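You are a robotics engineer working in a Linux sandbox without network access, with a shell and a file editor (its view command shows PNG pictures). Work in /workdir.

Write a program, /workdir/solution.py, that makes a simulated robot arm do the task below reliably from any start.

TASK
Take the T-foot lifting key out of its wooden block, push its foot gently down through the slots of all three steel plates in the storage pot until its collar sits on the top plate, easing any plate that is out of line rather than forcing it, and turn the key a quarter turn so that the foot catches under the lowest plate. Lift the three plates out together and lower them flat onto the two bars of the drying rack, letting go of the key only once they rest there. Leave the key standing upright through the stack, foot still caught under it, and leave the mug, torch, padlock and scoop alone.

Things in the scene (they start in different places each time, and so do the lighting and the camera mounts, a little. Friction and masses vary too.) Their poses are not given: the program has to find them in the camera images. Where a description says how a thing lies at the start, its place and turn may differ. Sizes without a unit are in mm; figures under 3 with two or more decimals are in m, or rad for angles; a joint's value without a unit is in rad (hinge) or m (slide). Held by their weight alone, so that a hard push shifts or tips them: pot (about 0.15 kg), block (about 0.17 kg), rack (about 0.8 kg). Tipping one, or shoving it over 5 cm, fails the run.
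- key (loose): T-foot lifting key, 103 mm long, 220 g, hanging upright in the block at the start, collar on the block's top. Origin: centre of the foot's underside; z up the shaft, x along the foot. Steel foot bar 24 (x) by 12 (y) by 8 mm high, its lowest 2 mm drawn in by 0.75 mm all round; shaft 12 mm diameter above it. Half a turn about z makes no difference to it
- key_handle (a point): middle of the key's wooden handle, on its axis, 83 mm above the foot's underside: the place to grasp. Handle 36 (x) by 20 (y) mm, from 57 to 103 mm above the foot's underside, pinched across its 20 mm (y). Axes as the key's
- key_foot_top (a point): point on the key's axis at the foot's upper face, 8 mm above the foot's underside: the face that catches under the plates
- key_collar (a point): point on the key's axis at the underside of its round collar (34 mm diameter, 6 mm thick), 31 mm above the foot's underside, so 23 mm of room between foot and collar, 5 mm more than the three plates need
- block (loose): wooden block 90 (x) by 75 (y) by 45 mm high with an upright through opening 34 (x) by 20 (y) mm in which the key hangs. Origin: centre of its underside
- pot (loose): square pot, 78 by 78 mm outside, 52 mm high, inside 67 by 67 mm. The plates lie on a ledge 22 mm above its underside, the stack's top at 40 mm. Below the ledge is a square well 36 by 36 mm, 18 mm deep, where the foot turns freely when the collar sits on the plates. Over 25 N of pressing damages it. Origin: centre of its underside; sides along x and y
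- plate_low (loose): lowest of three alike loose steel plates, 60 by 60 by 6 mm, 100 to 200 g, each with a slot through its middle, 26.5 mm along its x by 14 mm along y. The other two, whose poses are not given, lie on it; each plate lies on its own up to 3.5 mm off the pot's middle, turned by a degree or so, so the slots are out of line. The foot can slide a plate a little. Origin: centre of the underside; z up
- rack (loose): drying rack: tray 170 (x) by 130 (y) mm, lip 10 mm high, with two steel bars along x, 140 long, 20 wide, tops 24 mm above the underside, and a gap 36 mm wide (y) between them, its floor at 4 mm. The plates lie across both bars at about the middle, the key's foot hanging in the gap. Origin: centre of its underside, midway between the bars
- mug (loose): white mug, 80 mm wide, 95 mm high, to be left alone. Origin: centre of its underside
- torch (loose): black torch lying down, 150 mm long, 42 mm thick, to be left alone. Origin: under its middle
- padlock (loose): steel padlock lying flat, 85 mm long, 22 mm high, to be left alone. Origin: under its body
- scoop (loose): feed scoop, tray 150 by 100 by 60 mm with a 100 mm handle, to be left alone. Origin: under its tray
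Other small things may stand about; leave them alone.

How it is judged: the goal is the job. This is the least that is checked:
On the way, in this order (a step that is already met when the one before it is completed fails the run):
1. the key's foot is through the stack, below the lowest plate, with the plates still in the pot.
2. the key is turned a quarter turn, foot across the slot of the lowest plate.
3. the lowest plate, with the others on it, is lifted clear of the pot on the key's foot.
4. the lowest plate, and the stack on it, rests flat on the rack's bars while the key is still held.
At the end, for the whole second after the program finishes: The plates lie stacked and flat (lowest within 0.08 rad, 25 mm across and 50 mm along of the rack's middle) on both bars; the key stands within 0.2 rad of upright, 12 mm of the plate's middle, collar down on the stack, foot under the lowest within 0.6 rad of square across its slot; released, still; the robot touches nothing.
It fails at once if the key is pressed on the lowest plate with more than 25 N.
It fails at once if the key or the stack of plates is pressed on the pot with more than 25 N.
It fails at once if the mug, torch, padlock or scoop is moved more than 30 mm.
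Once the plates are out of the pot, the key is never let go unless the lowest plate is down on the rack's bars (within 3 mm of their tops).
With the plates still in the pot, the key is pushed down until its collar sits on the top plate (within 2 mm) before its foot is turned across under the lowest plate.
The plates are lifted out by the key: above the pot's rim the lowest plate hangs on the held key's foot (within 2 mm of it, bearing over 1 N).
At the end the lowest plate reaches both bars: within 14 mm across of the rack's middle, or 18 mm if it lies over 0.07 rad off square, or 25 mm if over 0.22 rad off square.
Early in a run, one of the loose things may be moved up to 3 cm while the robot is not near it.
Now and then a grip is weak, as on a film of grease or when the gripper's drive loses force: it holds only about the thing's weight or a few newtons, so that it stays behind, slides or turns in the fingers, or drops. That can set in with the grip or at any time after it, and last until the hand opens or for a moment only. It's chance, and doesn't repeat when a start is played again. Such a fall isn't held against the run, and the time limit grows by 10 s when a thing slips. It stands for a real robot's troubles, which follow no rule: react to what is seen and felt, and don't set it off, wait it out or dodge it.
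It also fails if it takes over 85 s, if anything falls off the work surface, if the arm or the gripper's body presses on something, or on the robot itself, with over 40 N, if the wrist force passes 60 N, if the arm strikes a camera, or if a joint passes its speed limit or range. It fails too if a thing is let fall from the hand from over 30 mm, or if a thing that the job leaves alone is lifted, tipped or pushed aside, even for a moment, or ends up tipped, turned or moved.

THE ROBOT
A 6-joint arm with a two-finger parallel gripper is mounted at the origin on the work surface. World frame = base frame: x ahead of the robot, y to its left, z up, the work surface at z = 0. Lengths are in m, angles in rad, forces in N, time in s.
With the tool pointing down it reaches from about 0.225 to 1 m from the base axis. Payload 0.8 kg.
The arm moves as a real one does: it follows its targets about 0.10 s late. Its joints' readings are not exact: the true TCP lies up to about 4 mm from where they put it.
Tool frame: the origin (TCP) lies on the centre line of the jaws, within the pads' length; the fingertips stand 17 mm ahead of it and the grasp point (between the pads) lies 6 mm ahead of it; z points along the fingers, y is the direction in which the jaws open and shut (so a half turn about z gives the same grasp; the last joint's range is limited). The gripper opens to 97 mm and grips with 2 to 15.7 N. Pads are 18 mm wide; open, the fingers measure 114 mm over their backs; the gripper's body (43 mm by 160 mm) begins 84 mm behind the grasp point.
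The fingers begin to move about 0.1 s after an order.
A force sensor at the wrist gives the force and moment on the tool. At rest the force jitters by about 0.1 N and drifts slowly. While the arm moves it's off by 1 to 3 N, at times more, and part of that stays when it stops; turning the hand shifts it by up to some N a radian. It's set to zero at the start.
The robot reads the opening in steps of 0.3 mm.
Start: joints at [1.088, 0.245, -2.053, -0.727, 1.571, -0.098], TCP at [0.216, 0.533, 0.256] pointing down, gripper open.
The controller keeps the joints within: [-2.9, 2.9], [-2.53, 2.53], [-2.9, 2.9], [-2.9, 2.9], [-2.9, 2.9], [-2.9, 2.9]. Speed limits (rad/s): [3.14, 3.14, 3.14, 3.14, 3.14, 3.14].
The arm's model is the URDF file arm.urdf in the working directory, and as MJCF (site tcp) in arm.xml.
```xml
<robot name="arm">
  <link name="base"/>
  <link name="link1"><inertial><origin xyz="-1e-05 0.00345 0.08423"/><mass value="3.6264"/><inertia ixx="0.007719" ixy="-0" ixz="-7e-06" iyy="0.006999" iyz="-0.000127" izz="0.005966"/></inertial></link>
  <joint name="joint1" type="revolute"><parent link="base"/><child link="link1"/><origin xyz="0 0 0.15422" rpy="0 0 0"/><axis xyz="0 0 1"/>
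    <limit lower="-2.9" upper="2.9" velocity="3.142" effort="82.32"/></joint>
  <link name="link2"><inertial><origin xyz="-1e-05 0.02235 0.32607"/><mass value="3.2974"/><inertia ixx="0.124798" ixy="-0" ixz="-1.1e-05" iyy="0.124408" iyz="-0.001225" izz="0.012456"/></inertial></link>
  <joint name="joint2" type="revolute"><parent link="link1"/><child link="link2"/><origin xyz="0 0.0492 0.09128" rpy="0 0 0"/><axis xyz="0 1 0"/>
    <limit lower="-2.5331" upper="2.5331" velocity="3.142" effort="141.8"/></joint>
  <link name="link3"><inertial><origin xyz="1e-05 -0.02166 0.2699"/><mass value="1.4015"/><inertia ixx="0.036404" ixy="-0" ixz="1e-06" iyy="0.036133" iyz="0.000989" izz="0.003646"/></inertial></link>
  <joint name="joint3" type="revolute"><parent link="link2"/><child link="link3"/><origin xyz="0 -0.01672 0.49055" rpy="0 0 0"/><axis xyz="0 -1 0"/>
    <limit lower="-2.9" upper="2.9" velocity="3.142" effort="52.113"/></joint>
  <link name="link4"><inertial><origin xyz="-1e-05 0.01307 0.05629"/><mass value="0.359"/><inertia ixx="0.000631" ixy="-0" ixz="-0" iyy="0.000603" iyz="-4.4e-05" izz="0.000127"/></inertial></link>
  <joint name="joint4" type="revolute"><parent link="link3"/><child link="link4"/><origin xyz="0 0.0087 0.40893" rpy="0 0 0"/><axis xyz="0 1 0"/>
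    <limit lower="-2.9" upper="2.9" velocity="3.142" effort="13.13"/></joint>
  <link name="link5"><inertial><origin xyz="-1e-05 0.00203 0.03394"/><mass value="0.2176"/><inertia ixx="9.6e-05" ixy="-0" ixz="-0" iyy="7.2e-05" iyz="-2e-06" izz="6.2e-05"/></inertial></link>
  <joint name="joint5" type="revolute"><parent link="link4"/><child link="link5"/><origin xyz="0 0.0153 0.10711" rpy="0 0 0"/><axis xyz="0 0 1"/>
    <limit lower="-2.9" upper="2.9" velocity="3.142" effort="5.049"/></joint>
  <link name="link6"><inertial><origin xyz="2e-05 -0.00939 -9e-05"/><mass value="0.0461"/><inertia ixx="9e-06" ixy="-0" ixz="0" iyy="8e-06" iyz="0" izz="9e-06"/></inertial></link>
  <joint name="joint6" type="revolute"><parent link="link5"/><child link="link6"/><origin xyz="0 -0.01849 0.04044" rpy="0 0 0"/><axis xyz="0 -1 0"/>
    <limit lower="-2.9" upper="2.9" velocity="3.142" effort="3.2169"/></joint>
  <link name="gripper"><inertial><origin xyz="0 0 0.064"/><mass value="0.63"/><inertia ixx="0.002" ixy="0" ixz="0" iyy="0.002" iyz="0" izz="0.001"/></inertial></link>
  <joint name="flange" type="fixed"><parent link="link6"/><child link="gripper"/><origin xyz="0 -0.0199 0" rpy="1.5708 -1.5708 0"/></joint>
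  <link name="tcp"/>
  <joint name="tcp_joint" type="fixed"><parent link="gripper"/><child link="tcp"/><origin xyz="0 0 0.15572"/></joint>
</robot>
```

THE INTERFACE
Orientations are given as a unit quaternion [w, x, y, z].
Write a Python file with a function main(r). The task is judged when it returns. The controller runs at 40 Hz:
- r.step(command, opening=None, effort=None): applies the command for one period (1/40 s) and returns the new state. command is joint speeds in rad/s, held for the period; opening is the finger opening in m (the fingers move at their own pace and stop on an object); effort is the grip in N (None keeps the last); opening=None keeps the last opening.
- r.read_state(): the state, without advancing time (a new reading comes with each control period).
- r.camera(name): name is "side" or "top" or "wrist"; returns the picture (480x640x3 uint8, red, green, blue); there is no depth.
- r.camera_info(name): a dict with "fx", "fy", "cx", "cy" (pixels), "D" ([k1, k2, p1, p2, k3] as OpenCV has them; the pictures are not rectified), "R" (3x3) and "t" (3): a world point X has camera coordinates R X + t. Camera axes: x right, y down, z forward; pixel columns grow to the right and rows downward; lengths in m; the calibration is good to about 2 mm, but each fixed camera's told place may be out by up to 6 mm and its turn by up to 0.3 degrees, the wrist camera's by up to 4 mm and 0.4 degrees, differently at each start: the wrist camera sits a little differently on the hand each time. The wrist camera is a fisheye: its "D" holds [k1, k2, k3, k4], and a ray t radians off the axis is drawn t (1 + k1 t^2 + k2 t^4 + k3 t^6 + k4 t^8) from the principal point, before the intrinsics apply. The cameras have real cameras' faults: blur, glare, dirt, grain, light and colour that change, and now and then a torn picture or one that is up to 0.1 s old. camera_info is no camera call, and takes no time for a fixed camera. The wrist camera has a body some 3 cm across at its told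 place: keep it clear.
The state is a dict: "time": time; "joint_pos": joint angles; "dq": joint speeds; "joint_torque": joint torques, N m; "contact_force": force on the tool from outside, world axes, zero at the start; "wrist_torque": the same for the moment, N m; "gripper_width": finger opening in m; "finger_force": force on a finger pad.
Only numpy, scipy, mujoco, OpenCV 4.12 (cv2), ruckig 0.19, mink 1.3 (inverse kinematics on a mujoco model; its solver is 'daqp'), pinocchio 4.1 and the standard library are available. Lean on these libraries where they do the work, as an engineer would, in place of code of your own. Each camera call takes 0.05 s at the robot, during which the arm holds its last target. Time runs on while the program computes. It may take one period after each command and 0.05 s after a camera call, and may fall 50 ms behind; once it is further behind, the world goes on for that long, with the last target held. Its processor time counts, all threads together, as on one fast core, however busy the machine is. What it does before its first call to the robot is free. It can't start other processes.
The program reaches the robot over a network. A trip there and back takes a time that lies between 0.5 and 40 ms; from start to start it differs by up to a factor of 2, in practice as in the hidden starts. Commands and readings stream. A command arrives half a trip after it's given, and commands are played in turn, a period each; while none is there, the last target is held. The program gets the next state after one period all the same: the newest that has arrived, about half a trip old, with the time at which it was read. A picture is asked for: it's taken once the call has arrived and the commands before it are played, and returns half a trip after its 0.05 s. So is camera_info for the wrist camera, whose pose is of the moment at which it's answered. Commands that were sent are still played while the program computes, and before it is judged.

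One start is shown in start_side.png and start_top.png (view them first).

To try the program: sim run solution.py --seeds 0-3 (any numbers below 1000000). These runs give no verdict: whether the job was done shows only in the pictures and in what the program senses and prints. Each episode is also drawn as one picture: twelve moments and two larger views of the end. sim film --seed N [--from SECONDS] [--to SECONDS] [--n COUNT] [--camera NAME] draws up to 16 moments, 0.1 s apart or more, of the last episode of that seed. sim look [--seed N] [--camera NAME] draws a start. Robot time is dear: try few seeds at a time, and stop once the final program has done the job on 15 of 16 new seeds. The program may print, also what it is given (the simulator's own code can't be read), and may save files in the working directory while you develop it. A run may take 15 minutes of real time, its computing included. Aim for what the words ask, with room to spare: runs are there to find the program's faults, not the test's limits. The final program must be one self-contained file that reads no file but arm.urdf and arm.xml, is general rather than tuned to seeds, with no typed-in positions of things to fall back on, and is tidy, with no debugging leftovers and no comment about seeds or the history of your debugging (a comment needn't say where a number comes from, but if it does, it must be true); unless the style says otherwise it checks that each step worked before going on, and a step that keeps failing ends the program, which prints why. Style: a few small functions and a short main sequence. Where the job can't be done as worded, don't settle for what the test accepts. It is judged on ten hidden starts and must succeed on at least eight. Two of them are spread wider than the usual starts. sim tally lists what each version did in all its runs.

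View /workdir/start_side.png

View /workdir/start_top.png

```bash
cd /workdir; ls -la; cat arm.xml; sim --help; sim run --help; sim look --help; sim film --help; nproc; python3 --version
```

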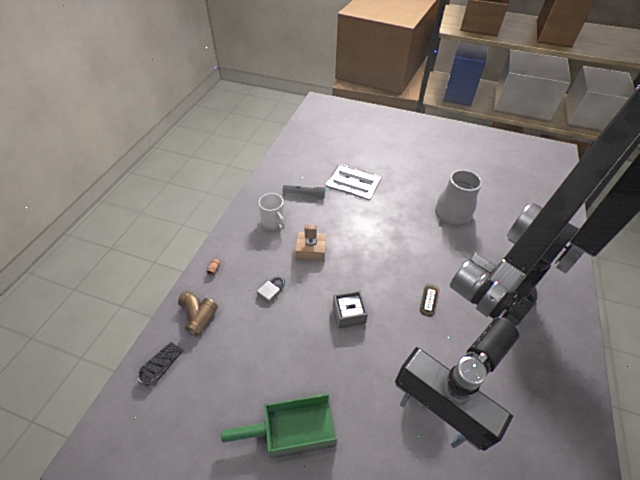

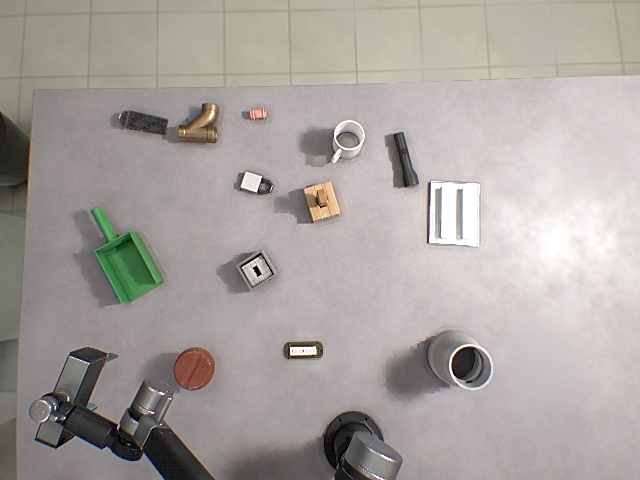

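```text
total 780
drwxr-xr-x  3 agent agent   4096 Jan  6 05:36 .
drwxr-xr-x 23 root  root    4096 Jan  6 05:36 ..
-rw-r--r--  1 agent agent   3025 Jan  1  1970 arm.urdf
-rw-r--r--  1 agent agent   2066 Jan  1  1970 arm.xml
drwxr-xr-x  2 agent agent   4096 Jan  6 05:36 pics
-rw-r--r--  1 agent agent 372446 Jan  1  1970 start_side.png
-rw-r--r--  1 agent agent 402597 Jan  1  1970 start_top.png
<mujoco model="arm">
  <compiler angle="radian" eulerseq="XYZ"/>
  <worldbody>
    <body name="link1" pos="0 0 0.15422" euler="0 0 0">
      <joint name="joint1" axis="0 0 1" range="-2.9 2.9" armature="1.65"/>
      <inertial pos="-1e-05 0.00345 0.08423" mass="3.6264" fullinertia="0.007719 0.006999 0.005966 -0 -7e-06 -0.000127"/>
      <body name="link2" pos="0 0.0492 0.09128" euler="0 0 0">
        <joint name="joint2" axis="0 1 0" range="-2.5331 2.5331" armature="4.02"/>
        <inertial pos="-1e-05 0.02235 0.32607" mass="3.2974" fullinertia="0.124798 0.124408 0.012456 -0 -1.1e-05 -0.001225"/>
        <body name="link3" pos="0 -0.01672 0.49055" euler="0 0 0">
          <joint name="joint3" axis="0 -1 0" range="-2.9 2.9" armature="0.861"/>
          <inertial pos="1e-05 -0.02166 0.2699" mass="1.4015" fullinertia="0.036404 0.036133 0.003646 -0 1e-06 0.000989"/>
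          <body name="link4" pos="0 0.0087 0.40893" euler="0 0 0">
            <joint name="joint4" axis="0 1 0" range="-2.9 2.9" armature="0.103"/>
            <inertial pos="-1e-05 0.01307 0.05629" mass="0.359" fullinertia="0.000631 0.000603 0.000127 -0 -0 -4.4e-05"/>
            <body name="link5" pos="0 0.0153 0.10711" euler="0 0 0">
              <joint name="joint5" axis="0 0 1" range="-2.9 2.9" armature="0.012"/>
              <inertial pos="-1e-05 0.00203 0.03394" mass="0.2176" fullinertia="9.6e-05 7.2e-05 6.2e-05 -0 -0 -2e-06"/>
              <body name="link6" pos="0 -0.01849 0.04044" euler="0 0 0">
                <joint name="joint6" axis="0 -1 0" range="-2.9 2.9" armature="0.00462"/>
                <inertial pos="2e-05 -0.00939 -9e-05" mass="0.0461" fullinertia="9e-06 8e-06 9e-06 -0 0 0"/>
                <body name="gripper" pos="0 -0.0199 0" euler="1.5708 -1.5708 0">
                  <inertial pos="0 0 0.064" mass="0.63" diaginertia="0.002 0.002 0.001"/>
                  <site name="tcp" pos="0 0 0.15572"/>
                </body>
              </body>
            </body>
          </body>
        </body>
      </body>
    </body>
  </worldbody>
</mujoco>usage: sim [-h] {run,look,film,tally} ...

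positional arguments:
  {run,look,film,tally}

options:
  -h, --help            show this help message and exit
usage: sim run [-h] [--seeds SEEDS] [--film] program

positional arguments:
  program

options:
  -h, --help     show this help message and exit
  --seeds SEEDS
  --film
usage: sim look [-h] [--seed SEED] [--camera CAMERA]

options:
  -h, --help       show this help message and exit
  --seed SEED
  --camera CAMERA
usage: sim film [-h] [--seed SEED] [--from START] [--to STOP] [--n N]
                [--camera CAMERA]

options:
  -h, --help       show this help message and exit
  --seed SEED
  --from START
  --to STOP
  --n N
  --camera CAMERA
4
Python 3.13.15
```

```bash
cd /workdir; ls pics; for s in 1 2 3 4 5 6; do sim look --seed $s --camera top; done; sim look --seed 1 --camera wrist; sim look --seed 1; sim tally; ls pics
```

```text
picture: /workdir/pics/look_1.png
picture: /workdir/pics/look_2.png
picture: /workdir/pics/look_3.png
picture: /workdir/pics/look_4.png
picture: /workdir/pics/look_5.png
picture: /workdir/pics/look_6.png
picture: /workdir/pics/look_7.png
picture: /workdir/pics/look_8.png
no runs yet
look_1.png
look_2.png
look_3.png
look_4.png
look_5.png
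look_6.png
look_7.png
look_8.png
```

```bash
cd /workdir; python3 -c "
import cv2,numpy as np
I=[cv2.imread(f'pics/look_{i}.png') for i in range(1,9)]
print([i.shape for i in I])
cv2.imwrite('m.png',np.vstack([np.hstack(I[0:2]),np.hstack(I[2:4]),np.hstack(I[4:6])]))"
```

View /workdir/m.png

View /workdir/pics/look_7.png

```text
[(480, 640, 3), (480, 640, 3), (480, 640, 3), (480, 640, 3), (480, 640, 3), (480, 640, 3), (480, 640, 3), (480, 640, 3)]
```

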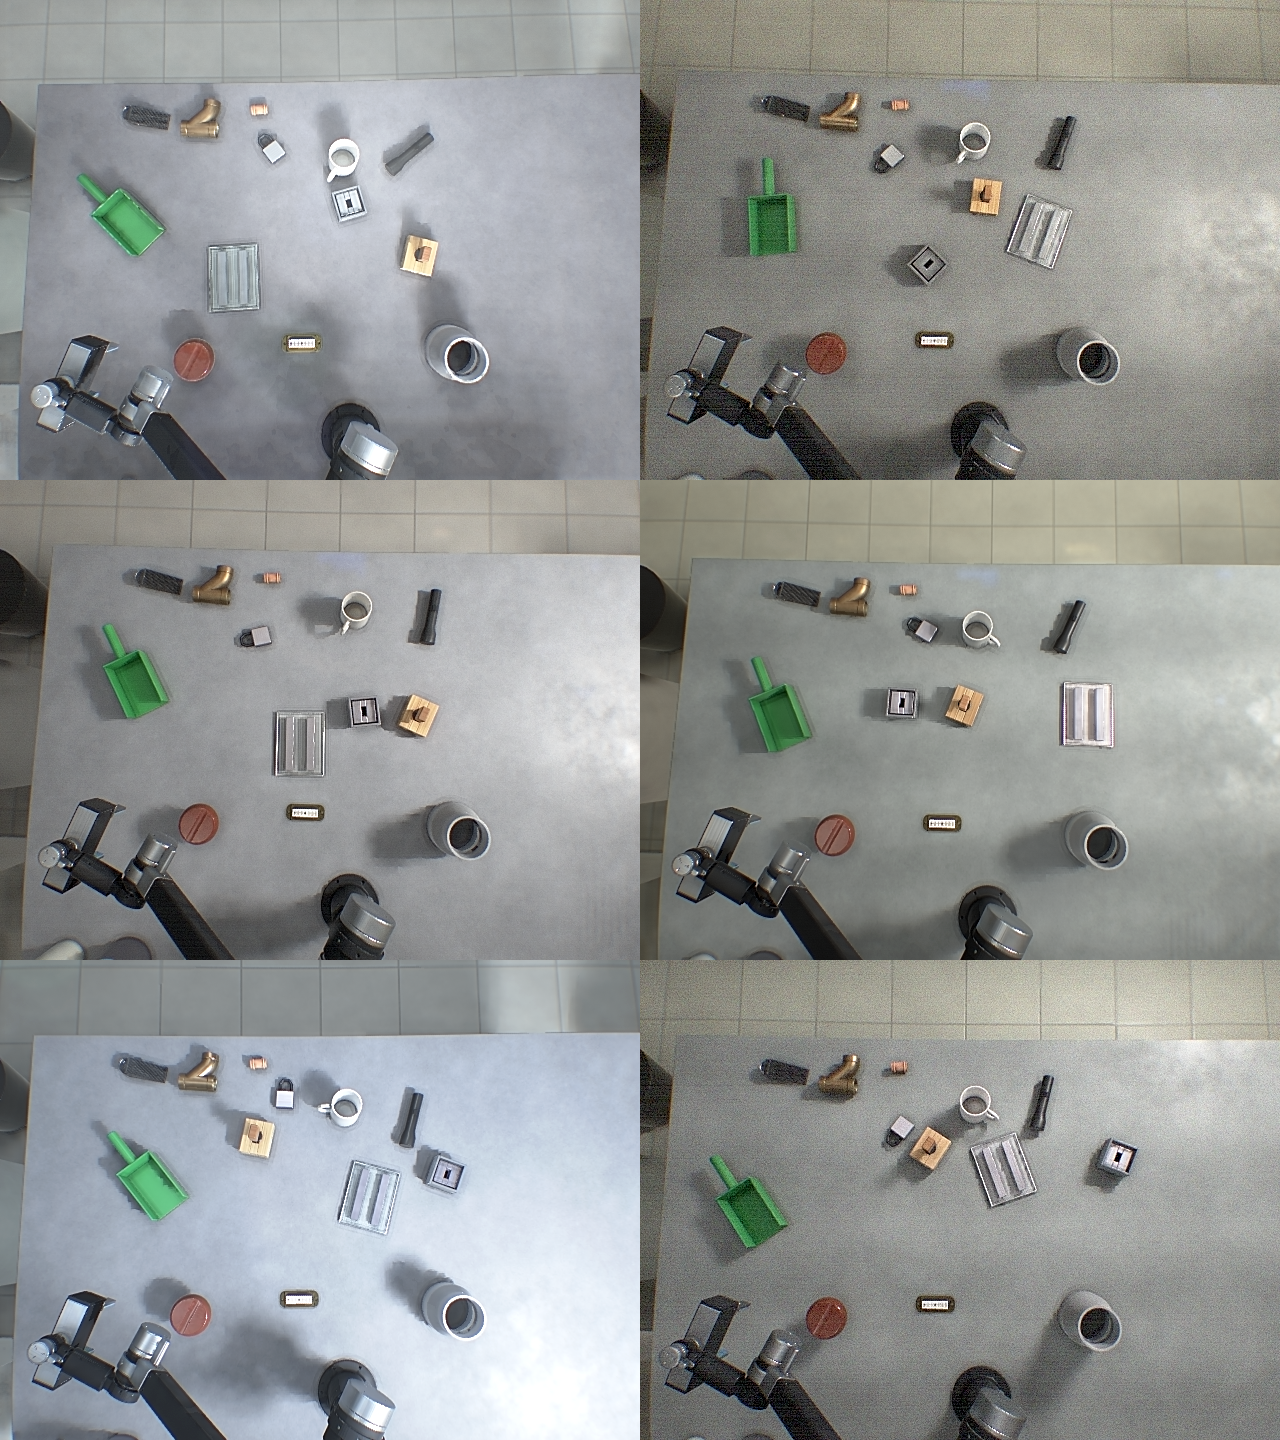

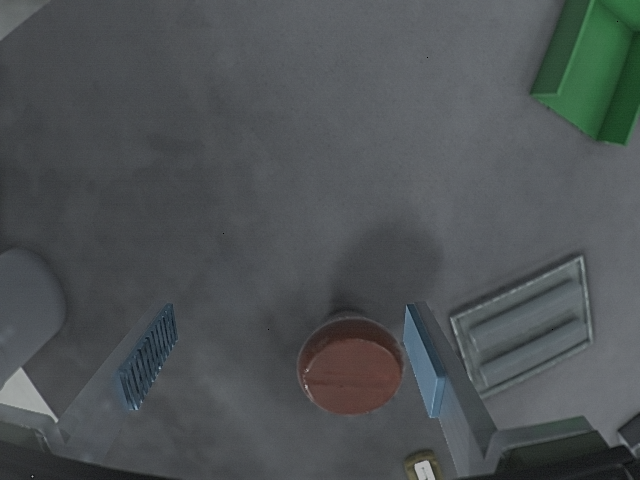

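```bash
cd /workdir; mkdir -p data; cat > p0.py <<'E'
import numpy as np, mujoco, pickle, time
np.set_printoptions(precision=4,suppress=True,linewidth=150)
def main(r):
    m=mujoco.MjModel.from_xml_path('arm.xml'); d=mujoco.MjData(m)
    s=r.read_state(); print(s)
    d.qpos[:]=s['joint_pos']; mujoco.mj_kinematics(m,d)
    p=d.site_xpos[0]; R=d.site_xmat[0].reshape(3,3); print(p,R)
    for c in ['top','side','wrist']:
        i=r.camera_info(c); print(c,i); Rc=np.array(i['R']); C=-Rc.T@np.array(i['t']); print(C)
    print('in tool',R.T@(C-p),R.T@Rc.T)
    for k in range(5): print(r.step(np.zeros(6)))
E
sim run p0.py --seeds 1-2
```

```text
seed 1: ran (1.42 s)
  peaks (forces smoothed over 0.04 s; joint_speed as a share of its limit): {'wrist_N': 0.03, 'joint_speed': 0.0}
  printed:
    {'time': 0.0, 'joint_pos': array([ 1.0876,  0.2458, -2.0532, -0.7262,  1.5708, -0.0984]), 'dq': array([-0.0003,  0.0003, -0.001 , -0.0001,  0.001 ,  0.0012]), 'joint_torque': array([  0.011 , -13.6324,   7.9848,  -1.5025,   0.0098,   0.0113]), 'contact_force': array([0., 0., 0.]), 'wrist_torque': array([0.0069, 0.0046, 0.0026]), 'finger_force': 0.0, 'gripper_width': 0.09641000000000001}
    [0.2156 0.5325 0.2547] [[ 0.3754  0.9269 -0.001 ]
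     [ 0.9269 -0.3754 -0.0018]
     [-0.0021 -0.0002 -1.    ]]
    top {'fx': 492.4, 'fy': 492.4, 'cx': 318.6, 'cy': 200.5, 'D': array([ 0.16, -0.22,  0.  ,  0.  ,  0.  ]), 'R': array([[-0.02  , -0.9998, -0.0042],
           [-0.9886,  0.0204, -0.1491],
           [ 0.1491,  0.0012, -0.9888]]), 't': array([0.0899, 0.5886, 1.2801])}
    [0.3928 0.0764 1.3539]
    side {'fx': 391.58, 'fy': 391.13, 'cx': 319.92, 'cy': 238.51, 'D': array([-0.0539,  0.0591, -0.0008,  0.0007, -0.0192]), 'R': array([[-0.9459, -0.3241, -0.0137],
           [-0.2389,  0.7248, -0.6462],
           [ 0.2194, -0.608 , -0.7631]]), 't': array([0.5795, 0.1384, 1.1342])}
    [0.3324 0.777  0.9629]
    wrist {'fx': 419.3, 'fy': 419.0, 'cx': 319.5, 'cy': 239.5, 'D': array([-0.012,  0.   ,  0.   ,  0.   ]), 'R': array([[ 0.9268, -0.3755,  0.0005],
           [-0.3586, -0.8847,  0.2977],
           [-0.1113, -0.2761, -0.9547]]), 't': array([-0.011 ,  0.5094,  0.5665])}
    [0.256  0.6029 0.3892]
    in tool [ 0.0801  0.0109 -0.1347] [[-0.0001 -0.9553 -0.2957]
     [ 1.     -0.0003  0.0007]
     [-0.0007 -0.2957  0.9553]]
    {'time': 0.025, 'joint_pos': array([ 1.0876,  0.2458, -2.0532, -0.7261,  1.5708, -0.0984]), 'dq': array([ 0.0007, -0.0011, -0.0008,  0.0004, -0.0016,  0.0005]), 'joint_torque': array([  0.001 , -13.6454,   7.9727,  -1.4991,  -0.0021,  -0.0081]), 'contact_force': array([ 0.0414, -0.0325, -0.0678]), 'wrist_torque': array([ 0.0004, -0.0017,  0.0006]), 'finger_force': 0.0, 'gripper_width': 0.09641000000000001}
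    {'time': 0.05, 'joint_pos': array([ 1.0876,  0.2458, -2.0532, -0.7262,  1.5708, -0.0984]), 'dq': array([ 0.001 ,  0.0007, -0.0006, -0.0004,  0.0018,  0.0006]), 'joint_torque': array([ -0.0078, -13.6441,   7.9853,  -1.4977,  -0.0072,   0.0258]), 'contact_force': array([-0.0132, -0.0189,  0.0663]), 'wrist_torque': array([ 0.0029, -0.0036, -0.0017]), 'finger_force': 0.0, 'gripper_width': 0.09641000000000001}
    {'time': 0.075, 'joint_pos': array([ 1.0876,  0.2458, -2.0532, -0.7262,  1.5708, -0.0984]), 'dq': array([-0.0014,  0.    , -0.001 , -0.0005,  0.0002, -0.0006]), 'joint_torque': array([  0.0006, -13.6259,   7.9787,  -1.4933,   0.013 ,   0.0067]), 'contact_force': array([ 0.049 , -0.0019, -0.0266]), 'wrist_torque': array([-0.0089, -0.0018, -0.0066]), 'finger_force': 0.0, 'gripper_width': 0.09641000000000001}
    {'time': 0.1, 'joint_pos': array([ 1.0876,  0.2458, -2.0533, -0.7262,  1.5708, -0.0984]), 'dq': array([-0.0003, -0.0004, -0.0006,  0.0014, -0.0009, -0.0002]), 'joint_torque': array([  0.0007, -13.6468,   7.9844,  -1.4974,  -0.0139,   0.0059]), 'contact_force': array([ 0.0744, -0.0315,  0.0231]), 'wrist_torque': array([-0.0005,  0.0025, -0.0001]), 'finger_force': 0.0, 'gripper_width': 0.09641000000000001}
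    {'time': 0.125, 'joint_pos': array([ 1.0876,  0.2458, -2.0532, -0.7261,  1.5708, -0.0984]), 'dq': array([ 0.0003,  0.0001, -0.0004, -0.    ,  0.0004,  0.0002]), 'joint_torque': array([  0.0086, -13.6465,   7.985 ,  -1.4937,  -0.0042,  -0.    ]), 'contact_force': array([ 0.0194,  0.1011, -0.0112]), 'wrist_torque': array([0.0037, 0.0024, 0.0002]), 'finger_force': 0.0, 'gripper_width': 0.09641000000000001}
seed 2: ran (1.42 s)
  peaks (forces smoothed over 0.04 s; joint_speed as a share of its limit): {'wrist_N': 0.03, 'joint_speed': 0.0}
  printed:
    {'time': 0.0, 'joint_pos': array([ 1.0876,  0.2458, -2.0532, -0.7262,  1.5708, -0.0984]), 'dq': array([-0.0005, -0.0005,  0.0009,  0.0004,  0.0004, -0.0009]), 'joint_torque': array([  0.0084, -13.643 ,   7.9784,  -1.5045,  -0.0025,  -0.0087]), 'contact_force': array([0., 0., 0.]), 'wrist_torque': array([-0.0001,  0.001 ,  0.0008]), 'finger_force': 0.0, 'gripper_width': 0.09641000000000001}
    [0.2156 0.5325 0.2547] [[ 0.3754  0.9269 -0.001 ]
     [ 0.9269 -0.3754 -0.0018]
     [-0.0021 -0.0002 -1.    ]]
    top {'fx': 492.4, 'fy': 492.4, 'cx': 318.6, 'cy': 200.5, 'D': array([ 0.16, -0.22,  0.  ,  0.  ,  0.  ]), 'R': array([[ 0.0145, -0.9996,  0.0246],
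           [-0.9893, -0.0179, -0.1451],
           [ 0.1454, -0.0222, -0.9891]]), 't': array([0.054 , 0.5987, 1.2877])}
    [0.4042 0.0934 1.3592]
    side {'fx': 391.58, 'fy': 391.13, 'cx': 319.92, 'cy': 238.51, 'D': array([-0.0539,  0.0591, -0.0008,  0.0007, -0.0192]), 'R': array([[-0.9335, -0.3587,  0.0009],
           [-0.2731,  0.7092, -0.6499],
           [ 0.2325, -0.6069, -0.76  ]]), 't': array([0.586 , 0.1759, 1.1459])}
    [0.3287 0.781  0.9847]
    wrist {'fx': 419.3, 'fy': 419.0, 'cx': 319.5, 'cy': 239.5, 'D': array([-0.012,  0.   ,  0.   ,  0.   ]), 'R': array([[ 0.9268, -0.3755,  0.0005],
           [-0.3586, -0.8847,  0.2977],
           [-0.1113, -0.2761, -0.9547]]), 't': array([-0.011 ,  0.5094,  0.5665])}
    [0.256  0.6029 0.3892]
    in tool [ 0.0801  0.011  -0.1347] [[-0.0001 -0.9553 -0.2957]
     [ 1.     -0.0003  0.0006]
     [-0.0007 -0.2957  0.9553]]
    {'time': 0.025, 'joint_pos': array([ 1.0876,  0.2458, -2.0532, -0.7261,  1.5708, -0.0984]), 'dq': array([ 0.    ,  0.0001, -0.0003,  0.001 , -0.0008,  0.0002]), 'joint_torque': array([ -0.0034, -13.6474,   7.9825,  -1.511 ,   0.0042,  -0.0026]), 'contact_force': array([-0.0204, -0.0006, -0.0056]), 'wrist_torque': array([0.001 , 0.0117, 0.0006]), 'finger_force': 0.0, 'gripper_width': 0.09641000000000001}
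    {'time': 0.05, 'joint_pos': array([ 1.0876,  0.2458, -2.0533, -0.7262,  1.5708, -0.0984]), 'dq': array([-0.0005,  0.0006, -0.0006,  0.0001,  0.0001, -0.0007]), 'joint_torque': array([  0.    , -13.6407,   7.9692,  -1.4872,   0.013 ,  -0.0008]), 'contact_force': array([-0.0117,  0.0054, -0.0347]), 'wrist_torque': array([0.0001, 0.0051, 0.0014]), 'finger_force': 0.0, 'gripper_width': 0.09641000000000001}
    {'time': 0.075, 'joint_pos': array([ 1.0876,  0.2458, -2.0532, -0.7261,  1.5708, -0.0984]), 'dq': array([ 0.0006,  0.0011,  0.0001, -0.0002, -0.0001, -0.0007]), 'joint_torque': array([ -0.0007, -13.6549,   7.9753,  -1.5123,   0.0009,   0.0066]), 'contact_force': array([-0.0753, -0.0601, -0.001 ]), 'wrist_torque': array([-0.0043, -0.0024,  0.0052]), 'finger_force': 0.0, 'gripper_width': 0.09641000000000001}
    {'time': 0.1, 'joint_pos': array([ 1.0876,  0.2458, -2.0532, -0.7262,  1.5708, -0.0984]), 'dq': array([-0.0001,  0.0008,  0.0013,  0.001 , -0.0007, -0.0008]), 'joint_torque': array([  0.011 , -13.6409,   7.9933,  -1.5053,  -0.0065,  -0.0001]), 'contact_force': array([ 0.0206, -0.0463, -0.0757]), 'wrist_torque': array([0.0051, 0.    , 0.0067]), 'finger_force': 0.0, 'gripper_width': 0.09641000000000001}
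    {'time': 0.125, 'joint_pos': array([ 1.0876,  0.2458, -2.0532, -0.7262,  1.5708, -0.0984]), 'dq': array([-0.0001, -0.0002, -0.0003, -0.0009, -0.0013,  0.0001]), 'joint_torque': array([ -0.0152, -13.657 ,   7.9908,  -1.4877,  -0.0011,  -0.0087]), 'contact_force': array([-0.0616,  0.0338,  0.0752]), 'wrist_torque': array([0.0027, 0.0021, 0.0021]), 'finger_force': 0.0, 'gripper_width': 0.09641000000000001}
seed 1 drawn, picture: /workdir/pics/film_2_1.png
seed 2 drawn, picture: /workdir/pics/film_2_2.png
2 run
```

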